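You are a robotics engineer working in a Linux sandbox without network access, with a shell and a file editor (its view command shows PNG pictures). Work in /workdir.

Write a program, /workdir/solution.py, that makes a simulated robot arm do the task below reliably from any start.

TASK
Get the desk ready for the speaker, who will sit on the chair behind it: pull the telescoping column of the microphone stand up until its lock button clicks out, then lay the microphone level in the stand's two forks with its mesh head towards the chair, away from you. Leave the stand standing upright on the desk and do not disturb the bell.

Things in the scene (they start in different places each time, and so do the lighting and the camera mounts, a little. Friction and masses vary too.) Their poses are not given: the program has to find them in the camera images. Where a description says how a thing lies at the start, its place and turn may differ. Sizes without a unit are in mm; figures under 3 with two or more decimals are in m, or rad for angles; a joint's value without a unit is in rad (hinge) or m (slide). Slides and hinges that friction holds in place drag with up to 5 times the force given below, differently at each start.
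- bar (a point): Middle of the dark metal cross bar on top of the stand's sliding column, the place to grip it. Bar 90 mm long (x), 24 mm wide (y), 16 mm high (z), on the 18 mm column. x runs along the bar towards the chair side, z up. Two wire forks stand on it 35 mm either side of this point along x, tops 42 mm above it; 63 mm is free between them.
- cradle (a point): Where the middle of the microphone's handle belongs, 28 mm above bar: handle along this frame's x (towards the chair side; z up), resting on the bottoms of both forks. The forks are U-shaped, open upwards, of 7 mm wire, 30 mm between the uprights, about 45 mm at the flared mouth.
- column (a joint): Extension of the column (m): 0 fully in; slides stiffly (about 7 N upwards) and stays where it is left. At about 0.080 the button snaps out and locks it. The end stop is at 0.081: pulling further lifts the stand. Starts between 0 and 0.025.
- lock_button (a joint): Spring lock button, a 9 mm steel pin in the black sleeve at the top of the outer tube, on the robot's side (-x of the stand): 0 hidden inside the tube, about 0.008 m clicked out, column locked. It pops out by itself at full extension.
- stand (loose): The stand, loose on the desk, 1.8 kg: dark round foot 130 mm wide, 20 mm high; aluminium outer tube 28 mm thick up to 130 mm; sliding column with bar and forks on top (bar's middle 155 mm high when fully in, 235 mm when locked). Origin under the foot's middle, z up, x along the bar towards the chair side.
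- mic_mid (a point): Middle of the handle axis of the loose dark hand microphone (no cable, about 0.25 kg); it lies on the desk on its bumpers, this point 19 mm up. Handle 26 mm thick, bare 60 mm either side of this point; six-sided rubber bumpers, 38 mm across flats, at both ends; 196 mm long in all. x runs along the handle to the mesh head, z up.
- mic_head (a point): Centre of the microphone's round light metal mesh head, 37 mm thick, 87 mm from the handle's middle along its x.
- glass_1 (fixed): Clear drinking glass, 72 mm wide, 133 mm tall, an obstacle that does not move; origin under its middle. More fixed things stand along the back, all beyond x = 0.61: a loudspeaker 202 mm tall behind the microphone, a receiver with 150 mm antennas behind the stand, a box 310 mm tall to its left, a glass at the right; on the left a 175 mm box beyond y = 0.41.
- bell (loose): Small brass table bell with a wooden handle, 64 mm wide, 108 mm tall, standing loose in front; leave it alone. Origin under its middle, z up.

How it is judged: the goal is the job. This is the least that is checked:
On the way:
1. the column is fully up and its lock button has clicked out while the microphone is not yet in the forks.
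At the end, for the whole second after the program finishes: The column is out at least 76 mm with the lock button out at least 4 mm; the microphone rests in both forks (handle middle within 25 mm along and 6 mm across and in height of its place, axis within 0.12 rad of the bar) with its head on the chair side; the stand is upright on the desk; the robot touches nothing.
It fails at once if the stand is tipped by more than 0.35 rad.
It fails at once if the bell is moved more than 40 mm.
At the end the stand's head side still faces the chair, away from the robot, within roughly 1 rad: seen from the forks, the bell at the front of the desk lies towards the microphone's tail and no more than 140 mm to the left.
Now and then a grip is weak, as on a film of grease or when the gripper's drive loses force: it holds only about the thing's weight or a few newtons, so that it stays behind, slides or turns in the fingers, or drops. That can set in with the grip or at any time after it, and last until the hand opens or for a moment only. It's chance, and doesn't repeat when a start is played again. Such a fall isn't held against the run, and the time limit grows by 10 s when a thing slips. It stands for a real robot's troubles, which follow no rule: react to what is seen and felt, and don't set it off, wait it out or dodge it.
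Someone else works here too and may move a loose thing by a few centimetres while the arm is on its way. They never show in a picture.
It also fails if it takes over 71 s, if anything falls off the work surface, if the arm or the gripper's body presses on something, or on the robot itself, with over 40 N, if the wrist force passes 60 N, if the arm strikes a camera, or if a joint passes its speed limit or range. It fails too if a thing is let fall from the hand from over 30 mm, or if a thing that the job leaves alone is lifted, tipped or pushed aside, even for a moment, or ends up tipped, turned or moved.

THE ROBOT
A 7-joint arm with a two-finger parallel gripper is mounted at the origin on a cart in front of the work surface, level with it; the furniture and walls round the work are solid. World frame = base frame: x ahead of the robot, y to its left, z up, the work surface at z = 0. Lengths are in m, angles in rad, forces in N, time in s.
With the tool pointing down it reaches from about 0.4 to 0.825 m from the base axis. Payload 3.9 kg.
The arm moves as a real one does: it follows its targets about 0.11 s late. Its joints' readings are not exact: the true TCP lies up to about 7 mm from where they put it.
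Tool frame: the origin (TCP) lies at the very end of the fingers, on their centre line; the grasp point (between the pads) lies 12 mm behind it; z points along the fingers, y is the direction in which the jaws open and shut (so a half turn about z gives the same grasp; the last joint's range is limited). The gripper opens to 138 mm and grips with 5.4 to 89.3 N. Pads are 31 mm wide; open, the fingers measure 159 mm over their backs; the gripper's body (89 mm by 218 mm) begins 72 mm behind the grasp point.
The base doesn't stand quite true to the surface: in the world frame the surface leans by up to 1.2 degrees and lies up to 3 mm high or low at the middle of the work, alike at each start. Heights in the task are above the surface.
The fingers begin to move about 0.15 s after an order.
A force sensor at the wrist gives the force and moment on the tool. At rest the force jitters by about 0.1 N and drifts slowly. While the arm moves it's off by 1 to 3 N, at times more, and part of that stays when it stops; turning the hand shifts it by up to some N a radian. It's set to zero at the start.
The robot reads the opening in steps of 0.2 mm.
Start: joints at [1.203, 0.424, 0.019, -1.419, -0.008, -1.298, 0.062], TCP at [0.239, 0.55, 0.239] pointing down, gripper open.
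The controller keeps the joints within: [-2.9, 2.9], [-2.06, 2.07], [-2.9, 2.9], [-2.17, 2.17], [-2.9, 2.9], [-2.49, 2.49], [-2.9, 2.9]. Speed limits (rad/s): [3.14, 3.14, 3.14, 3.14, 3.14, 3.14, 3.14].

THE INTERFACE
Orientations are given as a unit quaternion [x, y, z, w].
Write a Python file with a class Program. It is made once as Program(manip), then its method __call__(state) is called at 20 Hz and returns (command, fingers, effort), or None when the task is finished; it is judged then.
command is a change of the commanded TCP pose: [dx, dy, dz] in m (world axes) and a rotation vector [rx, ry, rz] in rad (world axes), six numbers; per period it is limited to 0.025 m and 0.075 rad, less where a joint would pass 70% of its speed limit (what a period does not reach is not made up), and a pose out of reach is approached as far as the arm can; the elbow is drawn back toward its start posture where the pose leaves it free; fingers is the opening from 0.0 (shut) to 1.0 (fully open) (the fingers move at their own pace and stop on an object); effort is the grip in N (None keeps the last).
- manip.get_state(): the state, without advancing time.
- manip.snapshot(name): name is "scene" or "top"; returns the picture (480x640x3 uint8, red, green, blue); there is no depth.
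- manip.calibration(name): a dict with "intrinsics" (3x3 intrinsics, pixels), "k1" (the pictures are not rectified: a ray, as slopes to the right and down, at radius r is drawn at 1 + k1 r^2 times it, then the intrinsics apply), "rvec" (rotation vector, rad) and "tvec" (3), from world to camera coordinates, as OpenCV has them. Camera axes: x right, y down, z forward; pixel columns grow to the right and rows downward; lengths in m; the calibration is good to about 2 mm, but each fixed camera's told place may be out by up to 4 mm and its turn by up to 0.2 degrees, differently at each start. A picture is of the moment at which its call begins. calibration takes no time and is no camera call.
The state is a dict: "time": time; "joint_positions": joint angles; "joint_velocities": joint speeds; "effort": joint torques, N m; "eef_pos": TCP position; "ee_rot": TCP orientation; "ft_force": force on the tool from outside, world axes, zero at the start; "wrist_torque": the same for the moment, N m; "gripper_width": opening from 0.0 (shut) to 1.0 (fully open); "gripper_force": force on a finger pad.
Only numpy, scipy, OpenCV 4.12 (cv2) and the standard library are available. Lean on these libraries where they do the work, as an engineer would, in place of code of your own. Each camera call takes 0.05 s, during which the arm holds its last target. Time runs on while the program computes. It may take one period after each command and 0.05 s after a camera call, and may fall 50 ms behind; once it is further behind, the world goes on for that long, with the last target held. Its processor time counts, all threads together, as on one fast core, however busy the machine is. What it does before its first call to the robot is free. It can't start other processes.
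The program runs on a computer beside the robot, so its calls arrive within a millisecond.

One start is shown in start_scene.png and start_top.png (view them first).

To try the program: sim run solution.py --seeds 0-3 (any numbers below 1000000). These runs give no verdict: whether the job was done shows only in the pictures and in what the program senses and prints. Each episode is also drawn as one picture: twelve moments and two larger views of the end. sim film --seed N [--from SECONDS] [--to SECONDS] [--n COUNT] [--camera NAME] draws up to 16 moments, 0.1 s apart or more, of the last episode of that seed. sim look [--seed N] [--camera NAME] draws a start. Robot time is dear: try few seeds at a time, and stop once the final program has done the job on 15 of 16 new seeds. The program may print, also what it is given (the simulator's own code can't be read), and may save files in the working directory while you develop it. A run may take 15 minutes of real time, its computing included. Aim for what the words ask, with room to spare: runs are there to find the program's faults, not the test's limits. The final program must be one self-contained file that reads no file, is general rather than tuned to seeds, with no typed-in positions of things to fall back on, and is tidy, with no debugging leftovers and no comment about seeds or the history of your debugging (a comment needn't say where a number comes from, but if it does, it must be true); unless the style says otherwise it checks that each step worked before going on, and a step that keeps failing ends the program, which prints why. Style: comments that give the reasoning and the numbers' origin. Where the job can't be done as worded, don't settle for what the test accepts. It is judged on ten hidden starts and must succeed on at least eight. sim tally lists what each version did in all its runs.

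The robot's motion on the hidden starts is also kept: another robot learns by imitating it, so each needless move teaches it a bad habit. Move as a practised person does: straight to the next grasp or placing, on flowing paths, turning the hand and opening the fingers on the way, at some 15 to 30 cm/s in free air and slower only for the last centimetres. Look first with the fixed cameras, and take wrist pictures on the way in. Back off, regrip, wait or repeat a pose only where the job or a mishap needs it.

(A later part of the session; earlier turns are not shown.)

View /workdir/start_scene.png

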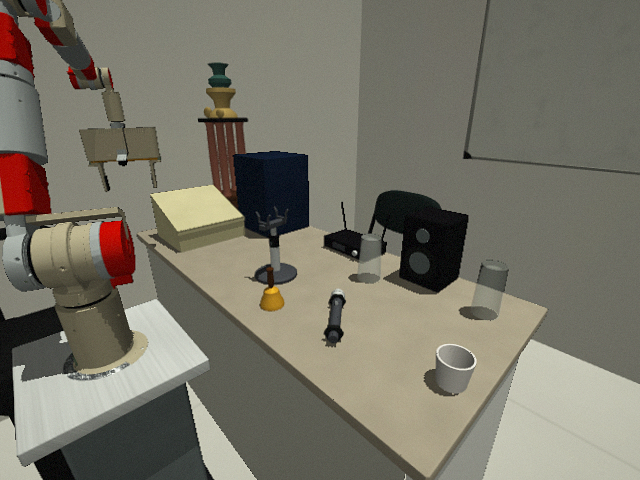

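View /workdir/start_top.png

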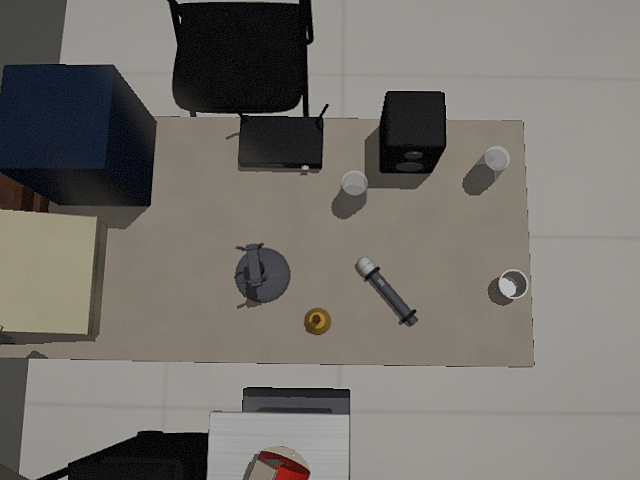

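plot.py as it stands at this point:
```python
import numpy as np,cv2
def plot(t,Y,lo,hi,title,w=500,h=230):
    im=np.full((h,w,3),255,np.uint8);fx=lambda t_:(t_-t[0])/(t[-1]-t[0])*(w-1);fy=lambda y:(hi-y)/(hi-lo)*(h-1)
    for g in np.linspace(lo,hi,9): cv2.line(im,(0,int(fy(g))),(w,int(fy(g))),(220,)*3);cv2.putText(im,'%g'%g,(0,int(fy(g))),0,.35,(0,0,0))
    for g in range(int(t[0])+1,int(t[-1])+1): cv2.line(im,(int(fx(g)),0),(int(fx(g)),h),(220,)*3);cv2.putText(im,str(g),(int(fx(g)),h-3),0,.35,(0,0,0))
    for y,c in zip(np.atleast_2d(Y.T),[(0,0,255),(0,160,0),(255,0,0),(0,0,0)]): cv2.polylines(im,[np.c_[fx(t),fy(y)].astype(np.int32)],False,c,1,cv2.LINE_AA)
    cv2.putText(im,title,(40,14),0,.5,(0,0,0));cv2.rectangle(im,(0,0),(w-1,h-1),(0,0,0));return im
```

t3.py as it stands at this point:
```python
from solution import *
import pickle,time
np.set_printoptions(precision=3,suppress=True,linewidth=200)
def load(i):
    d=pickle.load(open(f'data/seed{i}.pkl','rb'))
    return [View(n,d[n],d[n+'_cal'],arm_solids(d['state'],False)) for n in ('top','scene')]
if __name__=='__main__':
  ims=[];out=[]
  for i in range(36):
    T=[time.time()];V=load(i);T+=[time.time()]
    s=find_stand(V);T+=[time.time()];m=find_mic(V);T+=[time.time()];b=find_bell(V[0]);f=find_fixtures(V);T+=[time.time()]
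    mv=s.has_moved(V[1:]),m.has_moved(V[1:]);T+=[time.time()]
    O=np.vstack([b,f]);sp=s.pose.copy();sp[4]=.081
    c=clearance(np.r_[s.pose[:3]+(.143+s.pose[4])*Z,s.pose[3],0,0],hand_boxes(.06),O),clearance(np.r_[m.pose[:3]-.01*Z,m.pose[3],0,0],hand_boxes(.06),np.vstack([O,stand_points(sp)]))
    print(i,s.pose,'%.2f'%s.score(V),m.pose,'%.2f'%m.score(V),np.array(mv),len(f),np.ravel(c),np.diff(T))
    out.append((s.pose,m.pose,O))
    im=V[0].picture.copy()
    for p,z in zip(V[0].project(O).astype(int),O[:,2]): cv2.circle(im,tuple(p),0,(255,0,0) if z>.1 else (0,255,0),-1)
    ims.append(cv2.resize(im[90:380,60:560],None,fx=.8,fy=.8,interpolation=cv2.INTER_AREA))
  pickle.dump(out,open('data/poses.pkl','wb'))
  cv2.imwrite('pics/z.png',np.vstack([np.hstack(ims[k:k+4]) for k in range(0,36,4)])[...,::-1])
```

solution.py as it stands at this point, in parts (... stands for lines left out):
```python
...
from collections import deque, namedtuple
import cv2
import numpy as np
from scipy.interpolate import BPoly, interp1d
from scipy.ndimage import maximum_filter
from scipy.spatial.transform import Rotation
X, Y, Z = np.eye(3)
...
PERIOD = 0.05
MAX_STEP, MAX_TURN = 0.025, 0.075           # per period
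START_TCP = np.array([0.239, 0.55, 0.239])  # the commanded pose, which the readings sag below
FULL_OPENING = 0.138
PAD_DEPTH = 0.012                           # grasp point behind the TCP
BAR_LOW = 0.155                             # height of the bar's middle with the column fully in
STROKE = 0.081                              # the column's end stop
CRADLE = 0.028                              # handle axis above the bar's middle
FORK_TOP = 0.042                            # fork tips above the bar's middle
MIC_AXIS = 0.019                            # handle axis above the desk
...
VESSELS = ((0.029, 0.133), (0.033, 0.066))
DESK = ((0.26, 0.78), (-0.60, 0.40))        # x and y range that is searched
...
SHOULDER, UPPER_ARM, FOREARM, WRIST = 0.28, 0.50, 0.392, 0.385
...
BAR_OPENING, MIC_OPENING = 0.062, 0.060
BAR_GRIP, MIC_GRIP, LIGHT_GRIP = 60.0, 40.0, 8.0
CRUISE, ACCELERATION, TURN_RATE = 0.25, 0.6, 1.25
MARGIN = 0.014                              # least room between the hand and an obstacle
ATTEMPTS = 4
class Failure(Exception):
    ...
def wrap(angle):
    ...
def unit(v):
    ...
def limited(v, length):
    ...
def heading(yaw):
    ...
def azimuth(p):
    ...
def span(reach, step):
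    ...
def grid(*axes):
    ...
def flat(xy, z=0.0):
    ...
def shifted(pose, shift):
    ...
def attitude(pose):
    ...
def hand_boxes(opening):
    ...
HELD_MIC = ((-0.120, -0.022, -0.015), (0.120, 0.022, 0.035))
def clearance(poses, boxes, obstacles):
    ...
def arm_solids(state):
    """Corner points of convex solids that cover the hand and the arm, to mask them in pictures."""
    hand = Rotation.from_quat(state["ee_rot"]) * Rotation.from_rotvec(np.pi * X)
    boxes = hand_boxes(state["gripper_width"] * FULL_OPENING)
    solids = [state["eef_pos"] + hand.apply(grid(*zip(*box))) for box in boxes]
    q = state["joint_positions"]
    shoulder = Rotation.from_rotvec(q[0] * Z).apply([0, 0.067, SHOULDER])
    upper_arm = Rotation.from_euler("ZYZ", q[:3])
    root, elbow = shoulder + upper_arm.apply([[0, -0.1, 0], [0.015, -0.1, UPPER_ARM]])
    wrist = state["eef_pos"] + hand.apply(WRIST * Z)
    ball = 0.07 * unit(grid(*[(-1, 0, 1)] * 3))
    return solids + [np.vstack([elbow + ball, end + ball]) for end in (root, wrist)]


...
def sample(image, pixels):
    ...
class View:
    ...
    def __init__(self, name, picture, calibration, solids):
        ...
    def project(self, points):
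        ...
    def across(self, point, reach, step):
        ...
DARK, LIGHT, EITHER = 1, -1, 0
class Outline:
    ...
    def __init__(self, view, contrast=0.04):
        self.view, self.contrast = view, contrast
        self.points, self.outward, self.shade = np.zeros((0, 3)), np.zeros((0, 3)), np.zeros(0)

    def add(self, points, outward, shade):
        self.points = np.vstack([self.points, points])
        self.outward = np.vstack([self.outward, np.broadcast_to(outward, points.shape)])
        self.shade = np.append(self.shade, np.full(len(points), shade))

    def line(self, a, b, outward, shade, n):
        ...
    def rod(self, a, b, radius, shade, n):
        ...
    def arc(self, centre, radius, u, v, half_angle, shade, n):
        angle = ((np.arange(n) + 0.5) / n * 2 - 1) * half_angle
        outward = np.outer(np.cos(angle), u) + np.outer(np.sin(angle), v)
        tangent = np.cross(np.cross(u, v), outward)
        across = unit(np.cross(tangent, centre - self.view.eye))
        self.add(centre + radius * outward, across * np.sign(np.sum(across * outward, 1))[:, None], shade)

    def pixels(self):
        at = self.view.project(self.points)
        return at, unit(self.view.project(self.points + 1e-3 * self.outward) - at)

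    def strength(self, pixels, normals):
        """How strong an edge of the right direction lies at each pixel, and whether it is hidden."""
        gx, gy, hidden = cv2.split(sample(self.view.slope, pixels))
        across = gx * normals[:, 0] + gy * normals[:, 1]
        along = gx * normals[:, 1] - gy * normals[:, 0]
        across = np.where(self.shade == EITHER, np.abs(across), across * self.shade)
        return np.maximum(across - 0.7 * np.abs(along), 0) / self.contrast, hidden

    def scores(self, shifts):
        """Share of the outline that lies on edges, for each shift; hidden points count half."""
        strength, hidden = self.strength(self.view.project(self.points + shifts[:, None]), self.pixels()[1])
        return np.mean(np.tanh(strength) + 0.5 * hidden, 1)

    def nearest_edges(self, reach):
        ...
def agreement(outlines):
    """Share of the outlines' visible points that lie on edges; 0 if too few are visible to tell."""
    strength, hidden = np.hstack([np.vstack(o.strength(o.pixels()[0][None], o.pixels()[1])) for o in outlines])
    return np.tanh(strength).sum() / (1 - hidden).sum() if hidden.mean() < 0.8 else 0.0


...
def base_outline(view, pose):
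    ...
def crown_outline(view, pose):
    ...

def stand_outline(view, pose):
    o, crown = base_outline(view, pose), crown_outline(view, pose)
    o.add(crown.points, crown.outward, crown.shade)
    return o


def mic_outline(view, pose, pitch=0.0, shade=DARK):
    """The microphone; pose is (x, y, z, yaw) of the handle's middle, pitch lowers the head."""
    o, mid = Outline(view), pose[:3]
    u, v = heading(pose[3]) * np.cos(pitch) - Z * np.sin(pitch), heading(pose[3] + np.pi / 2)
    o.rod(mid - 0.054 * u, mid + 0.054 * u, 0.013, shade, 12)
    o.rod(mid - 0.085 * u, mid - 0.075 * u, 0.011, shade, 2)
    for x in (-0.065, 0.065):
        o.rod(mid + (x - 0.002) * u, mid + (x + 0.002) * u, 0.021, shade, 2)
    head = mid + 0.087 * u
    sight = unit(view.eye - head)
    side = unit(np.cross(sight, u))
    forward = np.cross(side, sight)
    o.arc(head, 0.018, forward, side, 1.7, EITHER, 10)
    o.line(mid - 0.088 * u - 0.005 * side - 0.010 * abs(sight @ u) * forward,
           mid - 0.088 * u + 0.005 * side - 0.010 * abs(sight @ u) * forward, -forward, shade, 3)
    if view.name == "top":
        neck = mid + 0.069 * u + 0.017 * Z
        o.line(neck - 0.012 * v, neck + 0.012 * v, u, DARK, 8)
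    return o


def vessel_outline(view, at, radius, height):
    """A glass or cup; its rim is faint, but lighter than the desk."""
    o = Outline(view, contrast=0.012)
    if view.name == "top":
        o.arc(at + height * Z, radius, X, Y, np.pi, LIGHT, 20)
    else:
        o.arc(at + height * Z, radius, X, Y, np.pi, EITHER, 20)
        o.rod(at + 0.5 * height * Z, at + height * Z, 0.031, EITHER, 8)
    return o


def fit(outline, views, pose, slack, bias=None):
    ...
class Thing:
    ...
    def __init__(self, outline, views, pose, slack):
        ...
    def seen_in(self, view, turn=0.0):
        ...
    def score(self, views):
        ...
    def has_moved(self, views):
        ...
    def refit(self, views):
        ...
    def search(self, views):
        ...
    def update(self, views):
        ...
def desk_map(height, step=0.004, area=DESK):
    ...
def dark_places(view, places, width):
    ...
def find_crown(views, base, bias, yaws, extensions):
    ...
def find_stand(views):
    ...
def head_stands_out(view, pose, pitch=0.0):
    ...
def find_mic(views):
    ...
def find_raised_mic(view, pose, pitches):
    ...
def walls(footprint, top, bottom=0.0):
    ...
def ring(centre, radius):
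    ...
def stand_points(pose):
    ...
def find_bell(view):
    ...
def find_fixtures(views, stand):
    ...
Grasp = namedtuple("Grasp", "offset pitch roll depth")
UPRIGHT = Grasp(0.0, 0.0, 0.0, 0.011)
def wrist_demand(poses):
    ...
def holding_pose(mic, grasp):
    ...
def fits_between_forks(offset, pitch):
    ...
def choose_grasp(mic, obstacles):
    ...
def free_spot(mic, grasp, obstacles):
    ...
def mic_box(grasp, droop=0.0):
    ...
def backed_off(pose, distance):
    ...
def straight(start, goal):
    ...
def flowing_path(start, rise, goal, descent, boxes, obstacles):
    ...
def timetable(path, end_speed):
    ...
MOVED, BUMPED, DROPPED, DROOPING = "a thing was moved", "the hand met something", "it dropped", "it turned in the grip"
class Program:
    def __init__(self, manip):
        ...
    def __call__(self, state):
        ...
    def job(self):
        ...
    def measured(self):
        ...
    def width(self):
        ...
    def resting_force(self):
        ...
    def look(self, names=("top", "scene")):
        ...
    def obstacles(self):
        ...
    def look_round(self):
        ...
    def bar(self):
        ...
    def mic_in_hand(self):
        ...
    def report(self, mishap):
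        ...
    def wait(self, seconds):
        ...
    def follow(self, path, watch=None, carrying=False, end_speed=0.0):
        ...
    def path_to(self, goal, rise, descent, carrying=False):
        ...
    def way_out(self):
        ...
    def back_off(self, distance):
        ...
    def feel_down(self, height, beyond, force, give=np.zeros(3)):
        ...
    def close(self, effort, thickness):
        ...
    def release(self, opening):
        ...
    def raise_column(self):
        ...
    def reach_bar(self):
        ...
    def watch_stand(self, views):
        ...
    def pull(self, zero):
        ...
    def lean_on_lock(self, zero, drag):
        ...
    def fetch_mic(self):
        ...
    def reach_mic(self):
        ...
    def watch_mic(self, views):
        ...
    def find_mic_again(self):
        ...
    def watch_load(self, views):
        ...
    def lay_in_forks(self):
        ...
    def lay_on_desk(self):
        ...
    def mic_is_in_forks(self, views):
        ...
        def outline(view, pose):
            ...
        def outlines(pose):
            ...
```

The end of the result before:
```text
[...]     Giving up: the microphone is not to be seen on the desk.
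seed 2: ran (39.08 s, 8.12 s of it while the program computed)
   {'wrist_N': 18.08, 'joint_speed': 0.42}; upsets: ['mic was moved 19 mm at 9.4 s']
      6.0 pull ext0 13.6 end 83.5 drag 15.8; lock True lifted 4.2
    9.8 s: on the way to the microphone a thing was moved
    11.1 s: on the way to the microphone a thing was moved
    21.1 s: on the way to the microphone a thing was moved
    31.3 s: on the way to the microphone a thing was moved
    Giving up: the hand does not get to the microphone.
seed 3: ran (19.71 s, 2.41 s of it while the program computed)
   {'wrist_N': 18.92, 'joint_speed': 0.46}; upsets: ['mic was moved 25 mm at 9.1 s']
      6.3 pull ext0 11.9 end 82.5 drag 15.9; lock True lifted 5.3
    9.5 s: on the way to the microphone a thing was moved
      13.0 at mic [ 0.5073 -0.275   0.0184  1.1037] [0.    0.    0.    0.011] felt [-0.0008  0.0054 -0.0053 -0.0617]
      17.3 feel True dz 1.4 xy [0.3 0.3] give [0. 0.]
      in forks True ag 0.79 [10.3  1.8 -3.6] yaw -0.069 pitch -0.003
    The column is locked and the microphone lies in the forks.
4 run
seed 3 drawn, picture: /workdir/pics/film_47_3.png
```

```bash
cd /workdir; export OMP_NUM_THREADS=1; sed -i "s/,False))/))/; s/find_fixtures(V)/find_fixtures(V,s.pose)/" t3.py; cat > rv.py <<'E'
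from solution import *
from plot import plot
import pickle,sys
np.set_printoptions(precision=3,suppress=True,linewidth=200)
def run(i): return pickle.load(open(f'data/run{i}.pkl','rb'))
def view(r): return View(r[1],r[2],r[3],arm_solids(r[0]))
def thing(f,pb):
    t=Thing.__new__(Thing);t.outline=f;t.pose=pb[0].copy();t.bias=pb[1];t.slack=np.array([.01,.01,.0005,.1,.0005][:len(t.pose)]);return t
def draw(v,o,txt='',r=52,s=3):
    at,_=o.pixels(); c=np.round((at.min(0)+at.max(0))/2).astype(int)
    p=v.picture.copy();p[...,2]=np.where(v.hidden>0,np.minimum(p[...,2].astype(int)+40,255),p[...,2])
    im=cv2.getRectSubPix(p,(2*r+1,2*r+1),(float(c[0]),float(c[1])))
    im=(255*(cv2.resize(im,None,fx=s,fy=s,interpolation=cv2.INTER_CUBIC)/255.)**.7).astype(np.uint8)
    for a in at: cv2.circle(im,tuple(np.round((a-c+r+.5)*s-.5).astype(int)),1,(255,0,0),-1)
    cv2.putText(im,txt,(3,14),0,.5,(0,255,0));return im[...,::-1]
def sheet(ims,n=5):
    ims=ims+[ims[0]*0]*(-len(ims)%n);cv2.imwrite('pics/z.png',np.vstack([np.hstack(ims[k:k+n]) for k in range(0,len(ims),n)]))
def plots(S,t0=0,t1=99):
    R=[]
    for i in S:
        L=run(i)[0];L=L[(L[:,0]>t0)&(L[:,0]<t1)];t=L[:,0];e=L[:,7:10]-np.array([np.interp(t-.15,t,L[:,k]) for k in(1,2,3)]).T
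        v=np.linalg.norm(np.gradient(L[:,7:10],t,axis=0),axis=1)
        R.append(np.hstack([plot(t,e*1e3,-12,12,f'{i} err',550),plot(t,L[:,10:13],-20,20,'F',550),plot(t,np.c_[L[:,13:15],L[:,9]*200,v*200],0,80,'width,grip,z/5mm,v/5mm/s',550)]))
    cv2.imwrite('pics/p.png',np.vstack(R))
E
python3 - <<'E'
from rv import *
plots([0,1,2,3],0,19)
ims=[]
for i,f,k,a,b in((0,stand_outline,4,2.8,4.5),(0,stand_outline,4,7,8.9),(0,mic_outline,5,9.9,10.3),(1,stand_outline,4,6,7),(1,stand_outline,4,15,15.7),(2,mic_outline,5,9,12)):
    for r in run(i)[1]:
        if a<r[0]['time']<b: v=view(r);t=thing(f,r[k]);ims.append(draw(v,t.seen_in(v),'%d %.1f %.2f'%(i,r[0]['time'],t.score([v]))))
sheet(ims)
E
```

View /workdir/pics/z.png

View /workdir/pics/p.png

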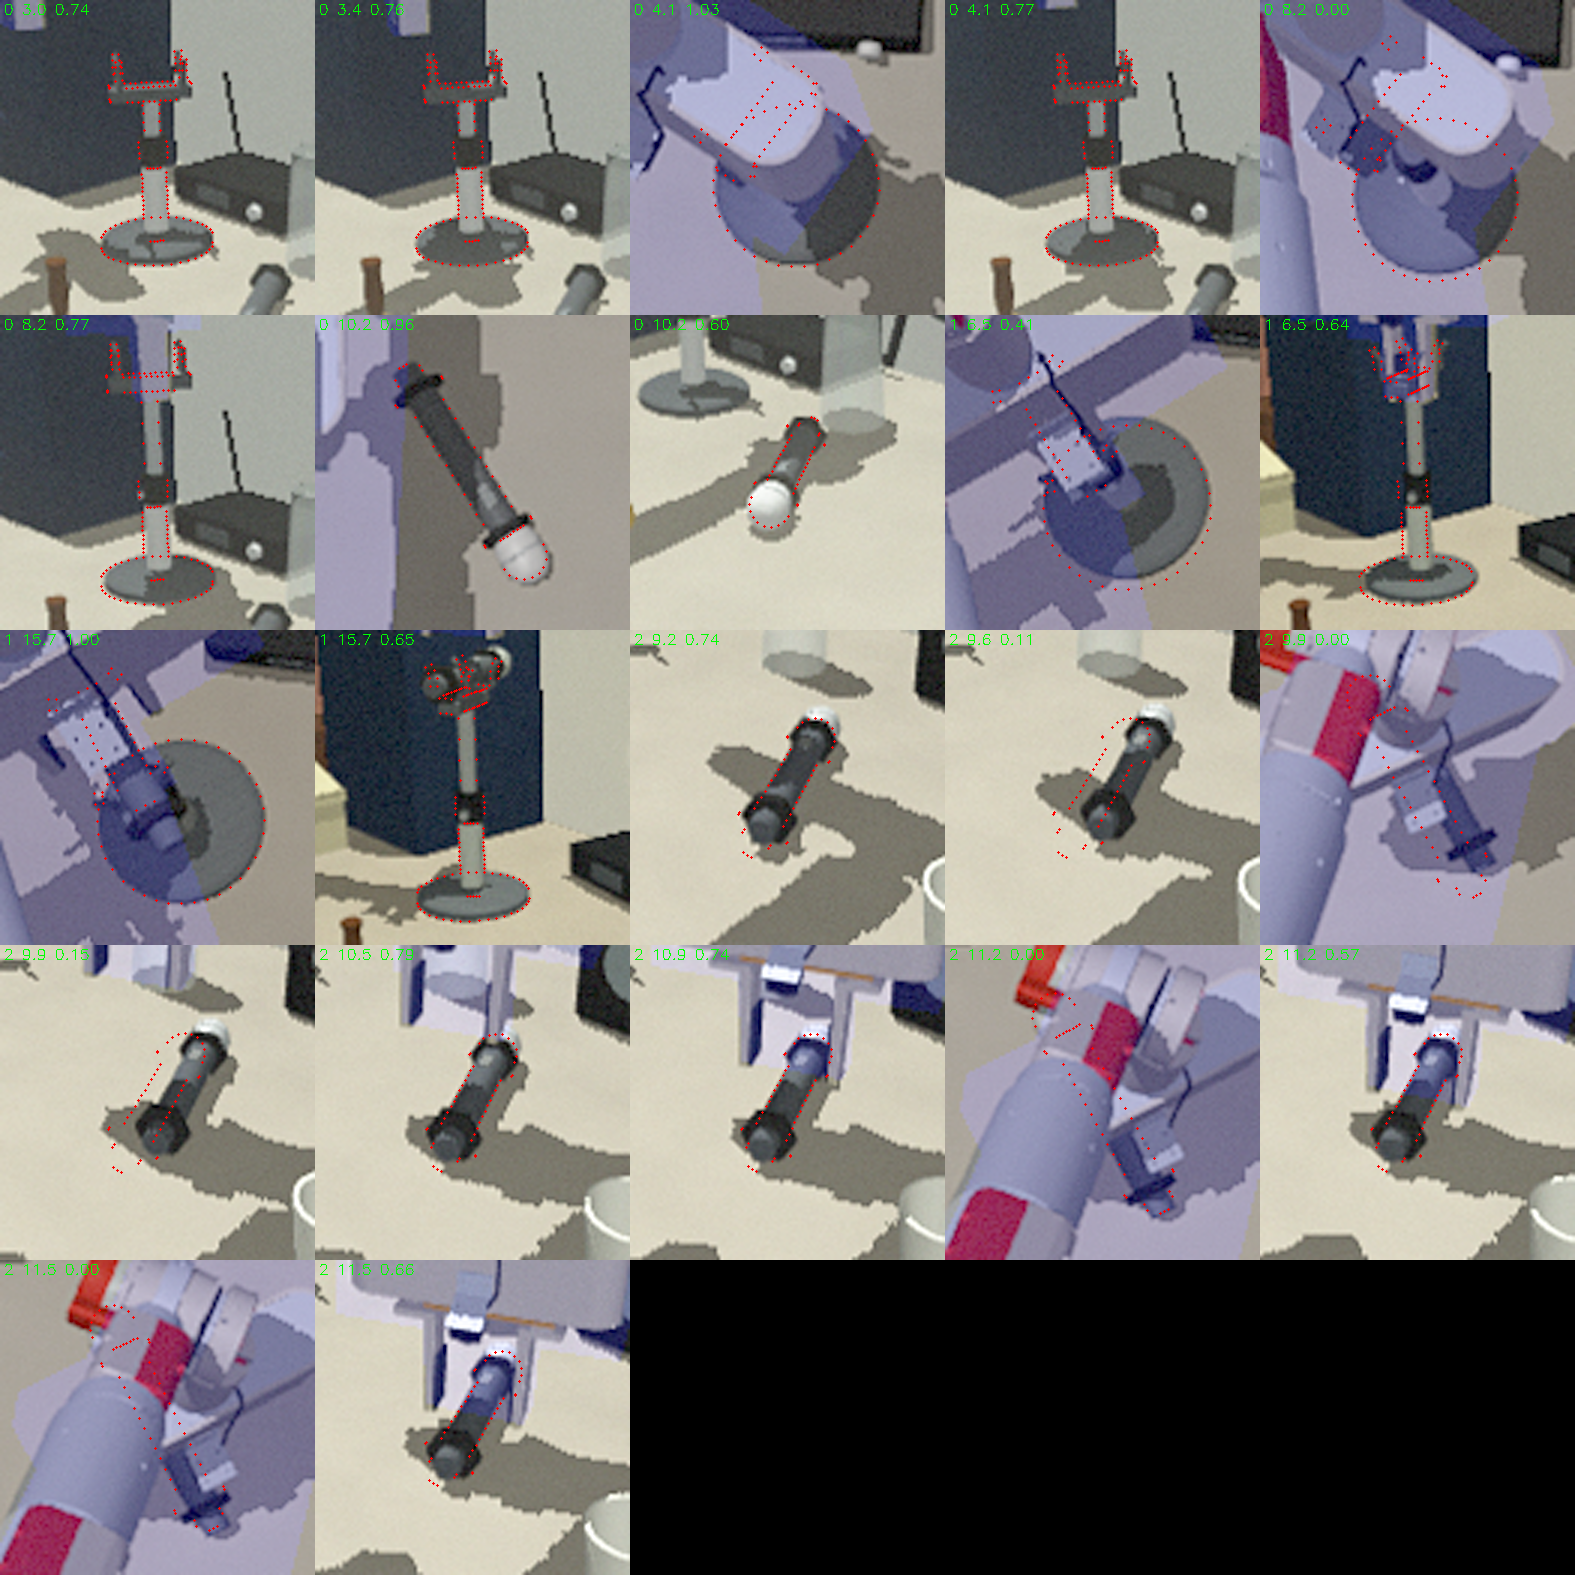

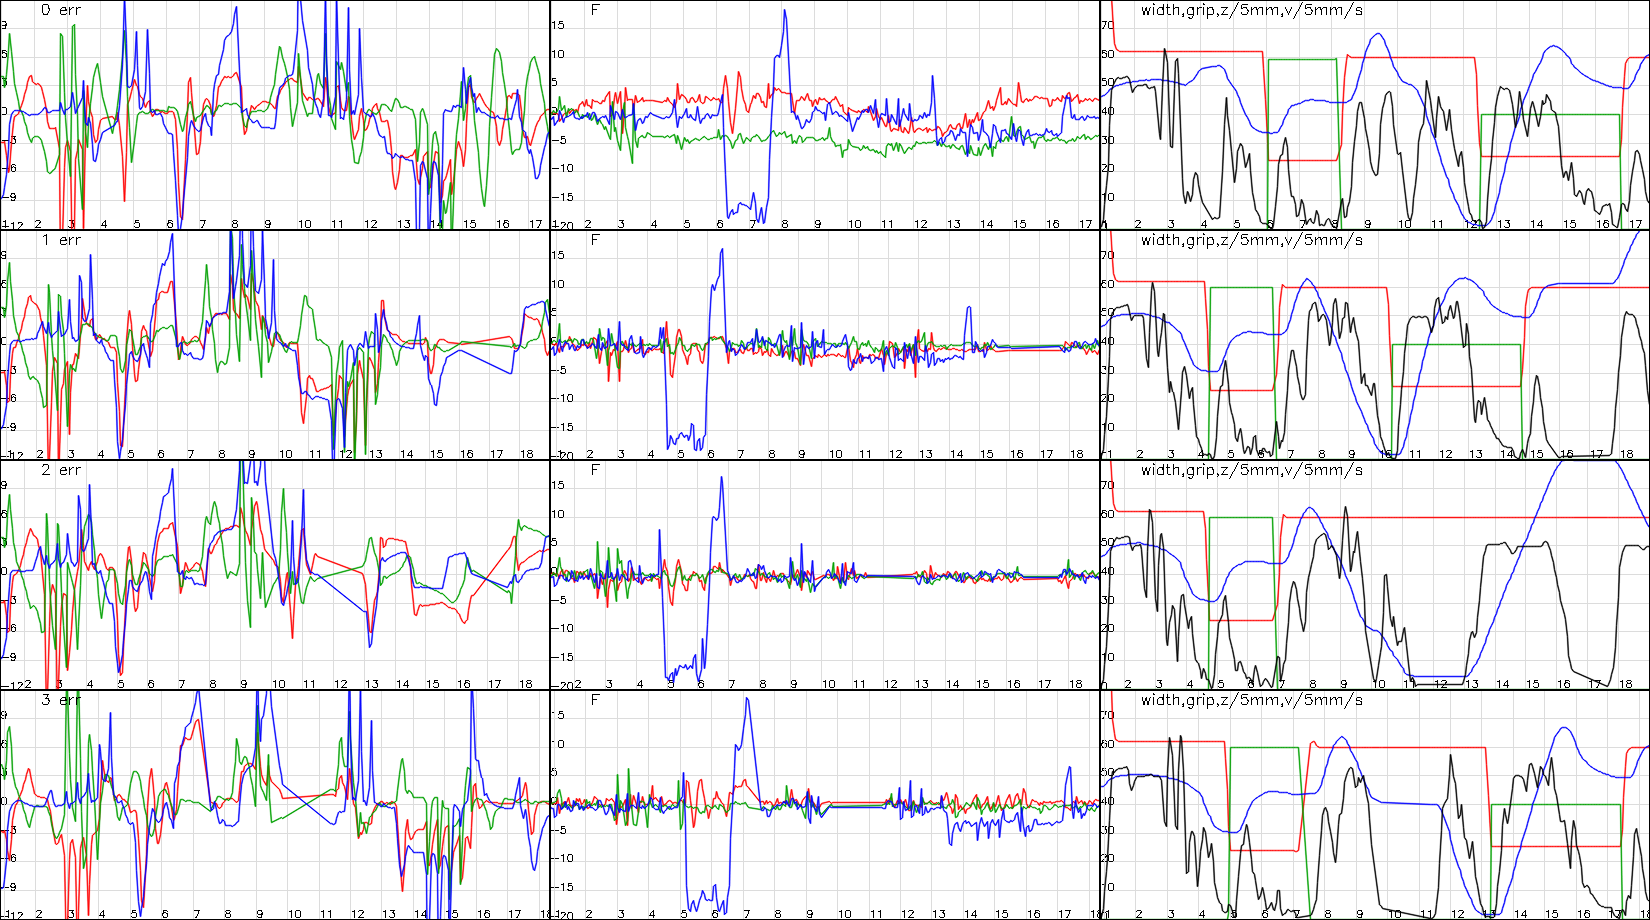

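```bash
cd /workdir; export OMP_NUM_THREADS=1; cat > ed.py <<'E'
s=open('solution.py').read()
def rep(a,b):
    global s
    assert a in s,a
    s=s.replace(a,b);open('solution.py','w').write(s)
def block(a,b,new):
    i=s.index(a);j=s.index(b,i+1) if b else len(s);rep(s[i:j],new)
E
python3 - <<'E'
from ed import *
block("def mic_outline","def vessel_outline",'''# The microphone's radius along its axis, from the tail to the tip of the head.
MIC_PROFILE = np.array([(-0.088, 0.0115), (-0.069, 0.0115), (-0.069, 0.019), (-0.060, 0.019),
                        (-0.060, 0.013), (0.060, 0.013), (0.060, 0.019), (0.069, 0.019),
                        (0.069, 0.017), (0.087, 0.018), (0.099, 0.013), (0.105, 0.0)]).T


def mic_outline(view, pose, pitch=0.0, shade=DARK):
    """The microphone; pose is (x, y, z, yaw) of the handle's middle, pitch lowers the head."""
    o, mid = Outline(view, contrast=0.03), pose[:3]
    u, v = heading(pose[3]) * np.cos(pitch) - Z * np.sin(pitch), heading(pose[3] + np.pi / 2)
    w, sight = np.cross(u, v), unit(view.eye - mid)
    side = unit(np.cross(sight, u))
    facing, nearer = np.cross(u, side), np.copysign(1, sight @ u)
    o.rod(mid - 0.056 * u, mid + 0.056 * u, 0.013, shade, 10)
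    o.rod(mid - 0.086 * u, mid - 0.073 * u, 0.0115, shade, 2)
    o.arc(mid - 0.088 * u, 0.0115, nearer * facing, side, 1.1, shade, 5)
    o.arc(mid + 0.069 * u, 0.017, facing, side, 1.1, LIGHT, 6, -u)
    o.arc(mid + 0.087 * u, 0.018, np.cross(side, sight), side, 1.7, EITHER, 10)
    # A bumper's flat that faces the camera shows its far edge, one that faces away its near edge.
    angle = np.repeat(np.arange(6) * np.pi / 3, 2)[:, None]
    normal, edge = np.cos(angle) * w + np.sin(angle) * v, np.cos(angle) * v - np.sin(angle) * w
    for x in (-0.0645, 0.0645):
        to_eye = view.eye - mid - x * u
        corner = 0.019 * normal - 0.0045 * np.outer(np.sign((normal @ to_eye) * (u @ to_eye)), u)
        across = unit(np.cross(edge, to_eye))
        o.add(mid + x * u + corner + 0.005 * edge * np.tile([[1], [-1]], (6, 1)),
              across * np.sign(np.sum(across * corner, 1))[:, None], DARK)
    # Leave out the points whose line of sight runs through the microphone itself.
    rays = o.points - mid + np.arange(0.003, 0.07, 0.003)[:, None, None] * sight
    radius = np.interp(rays @ u, *MIC_PROFILE, left=0, right=0)
    o.shown = ~np.any(np.hypot(rays @ v, rays @ w) < radius - 0.001, 0)
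    return o


''')
rep("""np.zeros((0, 3)), np.zeros(0)
""","""np.zeros((0, 3)), np.zeros(0)
        self.shown = np.zeros(0, bool)
""")
rep("""np.full(len(points), shade))
""","""np.full(len(points), shade))
        self.shown = np.append(self.shown, np.full(len(points), True))
""")
block("    def arc(","    def pixels",'''    def arc(self, centre, radius, u, v, half_angle, shade, n, outward=None):
        angle = ((np.arange(n) + 0.5) / n * 2 - 1) * half_angle
        spokes = np.outer(np.cos(angle), u) + np.outer(np.sin(angle), v)
        across = unit(np.cross(np.cross(np.cross(u, v), spokes), centre - self.view.eye))
        sense = np.sign(np.sum(across * (spokes if outward is None else outward), 1))
        self.add(centre + radius * spokes, across * sense[:, None], shade)

''')
rep("return np.maximum(across - 0.7 * np.abs(along), 0) / self.contrast, hidden","return np.maximum(across - 0.7 * np.abs(along), 0) * (self.shown / self.contrast), hidden * self.shown")
rep("np.mean(np.tanh(strength) + 0.5 * hidden, 1)","np.sum(np.tanh(strength) + 0.5 * hidden, 1) / self.shown.sum()")
rep("    return np.tanh(strength).sum() / (1 - hidden).sum() if hidden.mean() < 0.8 else 0.0","    shown = sum(o.shown.sum() for o in outlines)\n    return np.tanh(strength).sum() / (shown - hidden.sum()) if hidden.sum() < 0.8 * shown else 0.0")
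rep("""    boxes = hand_boxes(state["gripper_width"] * FULL_OPENING)
""","""    gap = state["gripper_width"] * FULL_OPENING / 2
    fingers = [((-0.020, side * (gap - 0.003), -0.003), (0.020, side * (gap + 0.014), 0.084)) for side in (-1, 1)]
    boxes = fingers + hand_boxes(0.0)[1:]
""")
rep("ball = 0.07 *","ball = 0.062 *")
E
python3 t3.py > t3.out; cut -c1-125 t3.out | awk '{printf "%s\n",$0}' | head -36; python3 - <<'E'
from t3 import load
from rv import *
np.set_printoptions(precision=1)
res={};B=[];ims=[];S=[]
for i in range(36):
    V=load(i);m=find_mic(V);B.append((m.bias['top']-m.bias['scene'])*1e3);S.append([m.score([v]) for v in V])
    for v in V:
        o=m.seen_in(v);e,n,c=o.nearest_edges(2.5);at=v.project(o.points)
        mm=np.linalg.norm(v.project(o.points+1e-3*o.outward)-at,axis=1)
        res.setdefault(v.name,[]).append(np.where(c>.3,np.sum((e-at)*n,1)/mm,np.nan))
        if i<15 and (v.name=='scene' or i<5): o.points=o.points[o.shown];o.outward=o.outward[o.shown];ims.append(draw(v,o,'%d %.2f'%(i,m.score([v]))))
for k,r in res.items(): print(k,np.nanmedian(r,0))
print(np.mean(B,0),np.std(B,0),np.min(S,0)*100);sheet(ims)
E
```

View /workdir/pics/z.png

```text
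0 [ 0.627  0.105 -0.    -0.591  0.027] 0.78 [ 0.554 -0.129  0.019 -2.584] 0.92 [False False] 1887 [0.056 0.038] [0.017 0.108 
1 [ 0.588  0.164 -0.001  0.536  0.013] 0.81 [ 0.448 -0.201  0.019 -0.03 ] 0.91 [False False] 1848 [0.05  0.083] [0.009 0.095 
2 [ 0.573  0.189 -0.    -0.484  0.014] 0.78 [ 0.495 -0.263  0.019  0.452] 0.88 [False False] 1905 [0.042 0.086] [0.008 0.097 
3 [ 0.613  0.023 -0.001  0.118  0.012] 0.86 [ 0.519 -0.295  0.019  1.126] 0.87 [False False] 1781 [0.101 0.086] [0.006 0.089 
4 [ 0.62   0.078 -0.001 -0.481  0.014] 0.83 [ 0.434 -0.272  0.018 -3.018] 0.91 [False False] 1955 [0.041 0.042] [0.006 0.088 
5 [ 0.469  0.176 -0.002 -0.228  0.007] 0.83 [ 0.41  -0.356  0.018  1.653] 0.92 [False False] 1860 [0.106 0.046] [0.007 0.091 
6 [ 0.54   0.202 -0.001 -0.119  0.005] 0.79 [ 0.566 -0.148  0.02  -0.963] 0.94 [False False] 1620 [0.045 0.   ] [0.009 0.094 
7 [ 0.616  0.116 -0.001 -0.308  0.013] 0.80 [ 0.434 -0.154  0.018  1.143] 0.89 [False False] 1887 [0.084 0.025] [0.006 0.092 
8 [ 0.495  0.102 -0.001  0.358  0.01 ] 0.80 [ 0.552 -0.252  0.019  2.699] 0.95 [False False] 1941 [0.159 0.068] [0.007 0.093 
9 [ 0.593  0.175 -0.001  0.335  0.018] 0.83 [ 0.44  -0.308  0.019 -2.526] 0.95 [False False] 1761 [0.052 0.035] [0.007 0.094 
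10 [ 0.55   0.008 -0.    -0.372  0.008] 0.76 [ 0.417 -0.337  0.02   0.487] 0.85 [False False] 1959 [0.047 0.043] [0.007 0.096
11 [ 0.409  0.224 -0.001 -0.562  0.008] 0.82 [ 0.399 -0.188  0.019 -1.888] 0.90 [False False] 1880 [0.092 0.056] [0.008 0.105
12 [ 0.441  0.258 -0.002 -0.376  0.018] 0.84 [ 0.491 -0.353  0.019 -2.189] 0.86 [False False] 1923 [0.076 0.079] [0.008 0.093
13 [ 0.608  0.235 -0.001 -0.254  0.002] 0.79 [ 0.488 -0.355  0.019  1.151] 0.90 [False False] 1665 [0.    0.074] [0.009 0.087
14 [ 0.552  0.178 -0.001  0.443  0.003] 0.75 [ 0.464 -0.356  0.019  2.622] 0.95 [False False] 1896 [0.088 0.027] [0.006 0.086
15 [ 0.516  0.142 -0.    -0.541  0.012] 0.86 [ 0.475 -0.332  0.019 -0.275] 0.90 [False False] 1665 [0.111 0.027] [0.005 0.085
16 [ 0.603  0.191 -0.    -0.147  0.024] 0.80 [ 0.421 -0.303  0.018  1.793] 0.94 [False False] 1808 [0.027 0.07 ] [0.006 0.09 
17 [ 0.607  0.022 -0.001 -0.151  0.01 ] 0.79 [ 0.515 -0.28   0.02  -0.696] 0.94 [False False] 1844 [0.051 0.084] [0.007 0.095
18 [ 0.638  0.139 -0.002 -0.488  0.011] 0.81 [ 0.533 -0.244  0.018  2.823] 0.92 [False False] 1887 [0.054 0.058] [0.005 0.085
19 [ 0.466  0.271 -0.002 -0.513  0.012] 0.81 [ 0.401 -0.2    0.017  0.197] 0.93 [False False] 1807 [0.066 0.   ] [0.011 0.091
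20 [0.556 0.168 0.    0.053 0.013] 0.84 [ 0.528 -0.274  0.021 -1.259] 0.91 [False False] 1871 [0.051 0.074] [0.007 0.095 0.74
21 [ 0.602  0.123  0.001 -0.486  0.022] 0.85 [ 0.483 -0.171  0.02   2.502] 0.94 [False False] 1687 [0.082 0.044] [0.007 0.093
22 [ 0.445  0.137 -0.002  0.202  0.022] 0.79 [ 0.564 -0.227  0.019 -1.626] 0.92 [False False] 1857 [0.143 0.027] [0.007 0.089
23 [ 0.576  0.086 -0.    -0.448  0.022] 0.76 [ 0.52  -0.186  0.019 -0.117] 0.92 [False False] 1905 [0.091 0.062] [0.008 0.096
24 [ 0.625  0.081 -0.002  0.021  0.021] 0.83 [ 0.453 -0.338  0.018 -2.462] 0.92 [False False] 1887 [0.065 0.066] [0.006 0.088
25 [ 0.555  0.122 -0.001 -0.155  0.017] 0.78 [ 0.361 -0.391  0.019  0.967] 0.90 [False False] 1835 [0.104 0.037] [0.005 0.118
26 [ 0.524 -0.008 -0.001  0.264  0.017] 0.81 [ 0.583 -0.202  0.018  1.548] 0.92 [False False] 1896 [0.111 0.01 ] [0.007 0.086
27 [ 0.474 -0.007 -0.002 -0.209  0.002] 0.81 [ 0.606 -0.268  0.018  2.58 ] 0.86 [False False] 1835 [0.099 0.   ] [0.006 0.09 
28 [ 0.494  0.151 -0.001 -0.539  0.015] 0.79 [ 0.464 -0.202  0.018  1.467] 0.92 [False False] 1914 [0.046 0.038] [0.009 0.09 
29 [ 0.522  0.188 -0.001 -0.272  0.017] 0.80 [ 0.497 -0.219  0.019 -1.242] 0.96 [False False] 1896 [0.057 0.065] [0.009 0.089
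30 [ 0.474  0.078 -0.001  0.126  0.023] 0.75 [ 0.459 -0.334  0.019  2.79 ] 0.96 [False False] 1928 [0.129 0.045] [0.007 0.094
31 [ 0.492  0.061 -0.001 -0.024  0.016] 0.79 [ 0.44  -0.241  0.019  1.983] 0.93 [False False] 1522 [0.113 0.116] [0.008 0.09 
32 [ 0.487  0.034 -0.002 -0.198  0.005] 0.80 [ 0.451 -0.175  0.018  0.748] 0.88 [False False] 1789 [0.088 0.046] [0.015 0.093
33 [ 0.558  0.19   0.    -0.282  0.008] 0.76 [ 0.569 -0.398  0.019  0.938] 0.87 [False False] 2154 [0.045 0.035] [0.007 0.094
34 [ 0.521  0.173 -0.001  0.202  0.001] 0.76 [ 0.392 -0.188  0.02   1.318] 0.90 [False False] 1808 [0.09 0.13] [0.009 0.09  0
35 [ 0.598  0.088 -0.001  0.547  0.024] 0.79 [ 0.51  -0.271  0.019  1.05 ] 0.88 [False False] 1830 [0.049 0.066] [0.011 0.091
top [ 0.6  0.5  0.6  0.7  0.4  0.5  0.5  0.5  0.4  0.3  0.4  0.7  0.7  0.6  0.6  0.7  0.7  0.6  0.7  0.7 -0.1  0.3 -0.1 -0.  -1.6 -1.5 -1.4 -1.6 -1.9 -0.  -0.  -0.  -0.   0.1  0.1 -2.  -1.1 -0.8  0.3
  0.2  0.6  0.2 -1.  -1.7 -2.4  0.1 -0.1  0.  -0.5 -0.6 -0.1  nan  nan -0.5 -0.6 -0.3  0.2 -0.1 -0.   0.1 -0.6 -1.2 -0.5  nan  nan -0.5 -1.  -0.6 -0.1]
scene [ 0.3  0.1  0.   0.1  0.1  0.1  0.4  0.1  0.2  0.5  0.4  0.1  0.1  0.4  0.1  0.1  0.3  0.2 -0.1  1.2 -1.4 -0.8 -1.2 -0.3 -1.7 -1.7 -1.9 -1.8 -2.1 -0.7 -0.5 -0.3 -0.4 -0.4 -0.8 -0.3 -0.6  0.8  2.8
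  2.6  3.7  2.2  1.7  0.5  0.3 -0.7 -0.4 -0.5 -0.7 -0.2 -0.4 -1.  -1.  -0.6 -0.4 -0.5 -0.5 -0.8 -0.8 -0.3 -0.1 -0.1 -0.1 -0.6 -0.4 -0.1  0.9  0.1  0.2]
[-0.8  0.1 -1. ] [2.8 3.2 1.6] [88.9 75.8]
<stdin>:12: RuntimeWarning: All-NaN slice encountered
```

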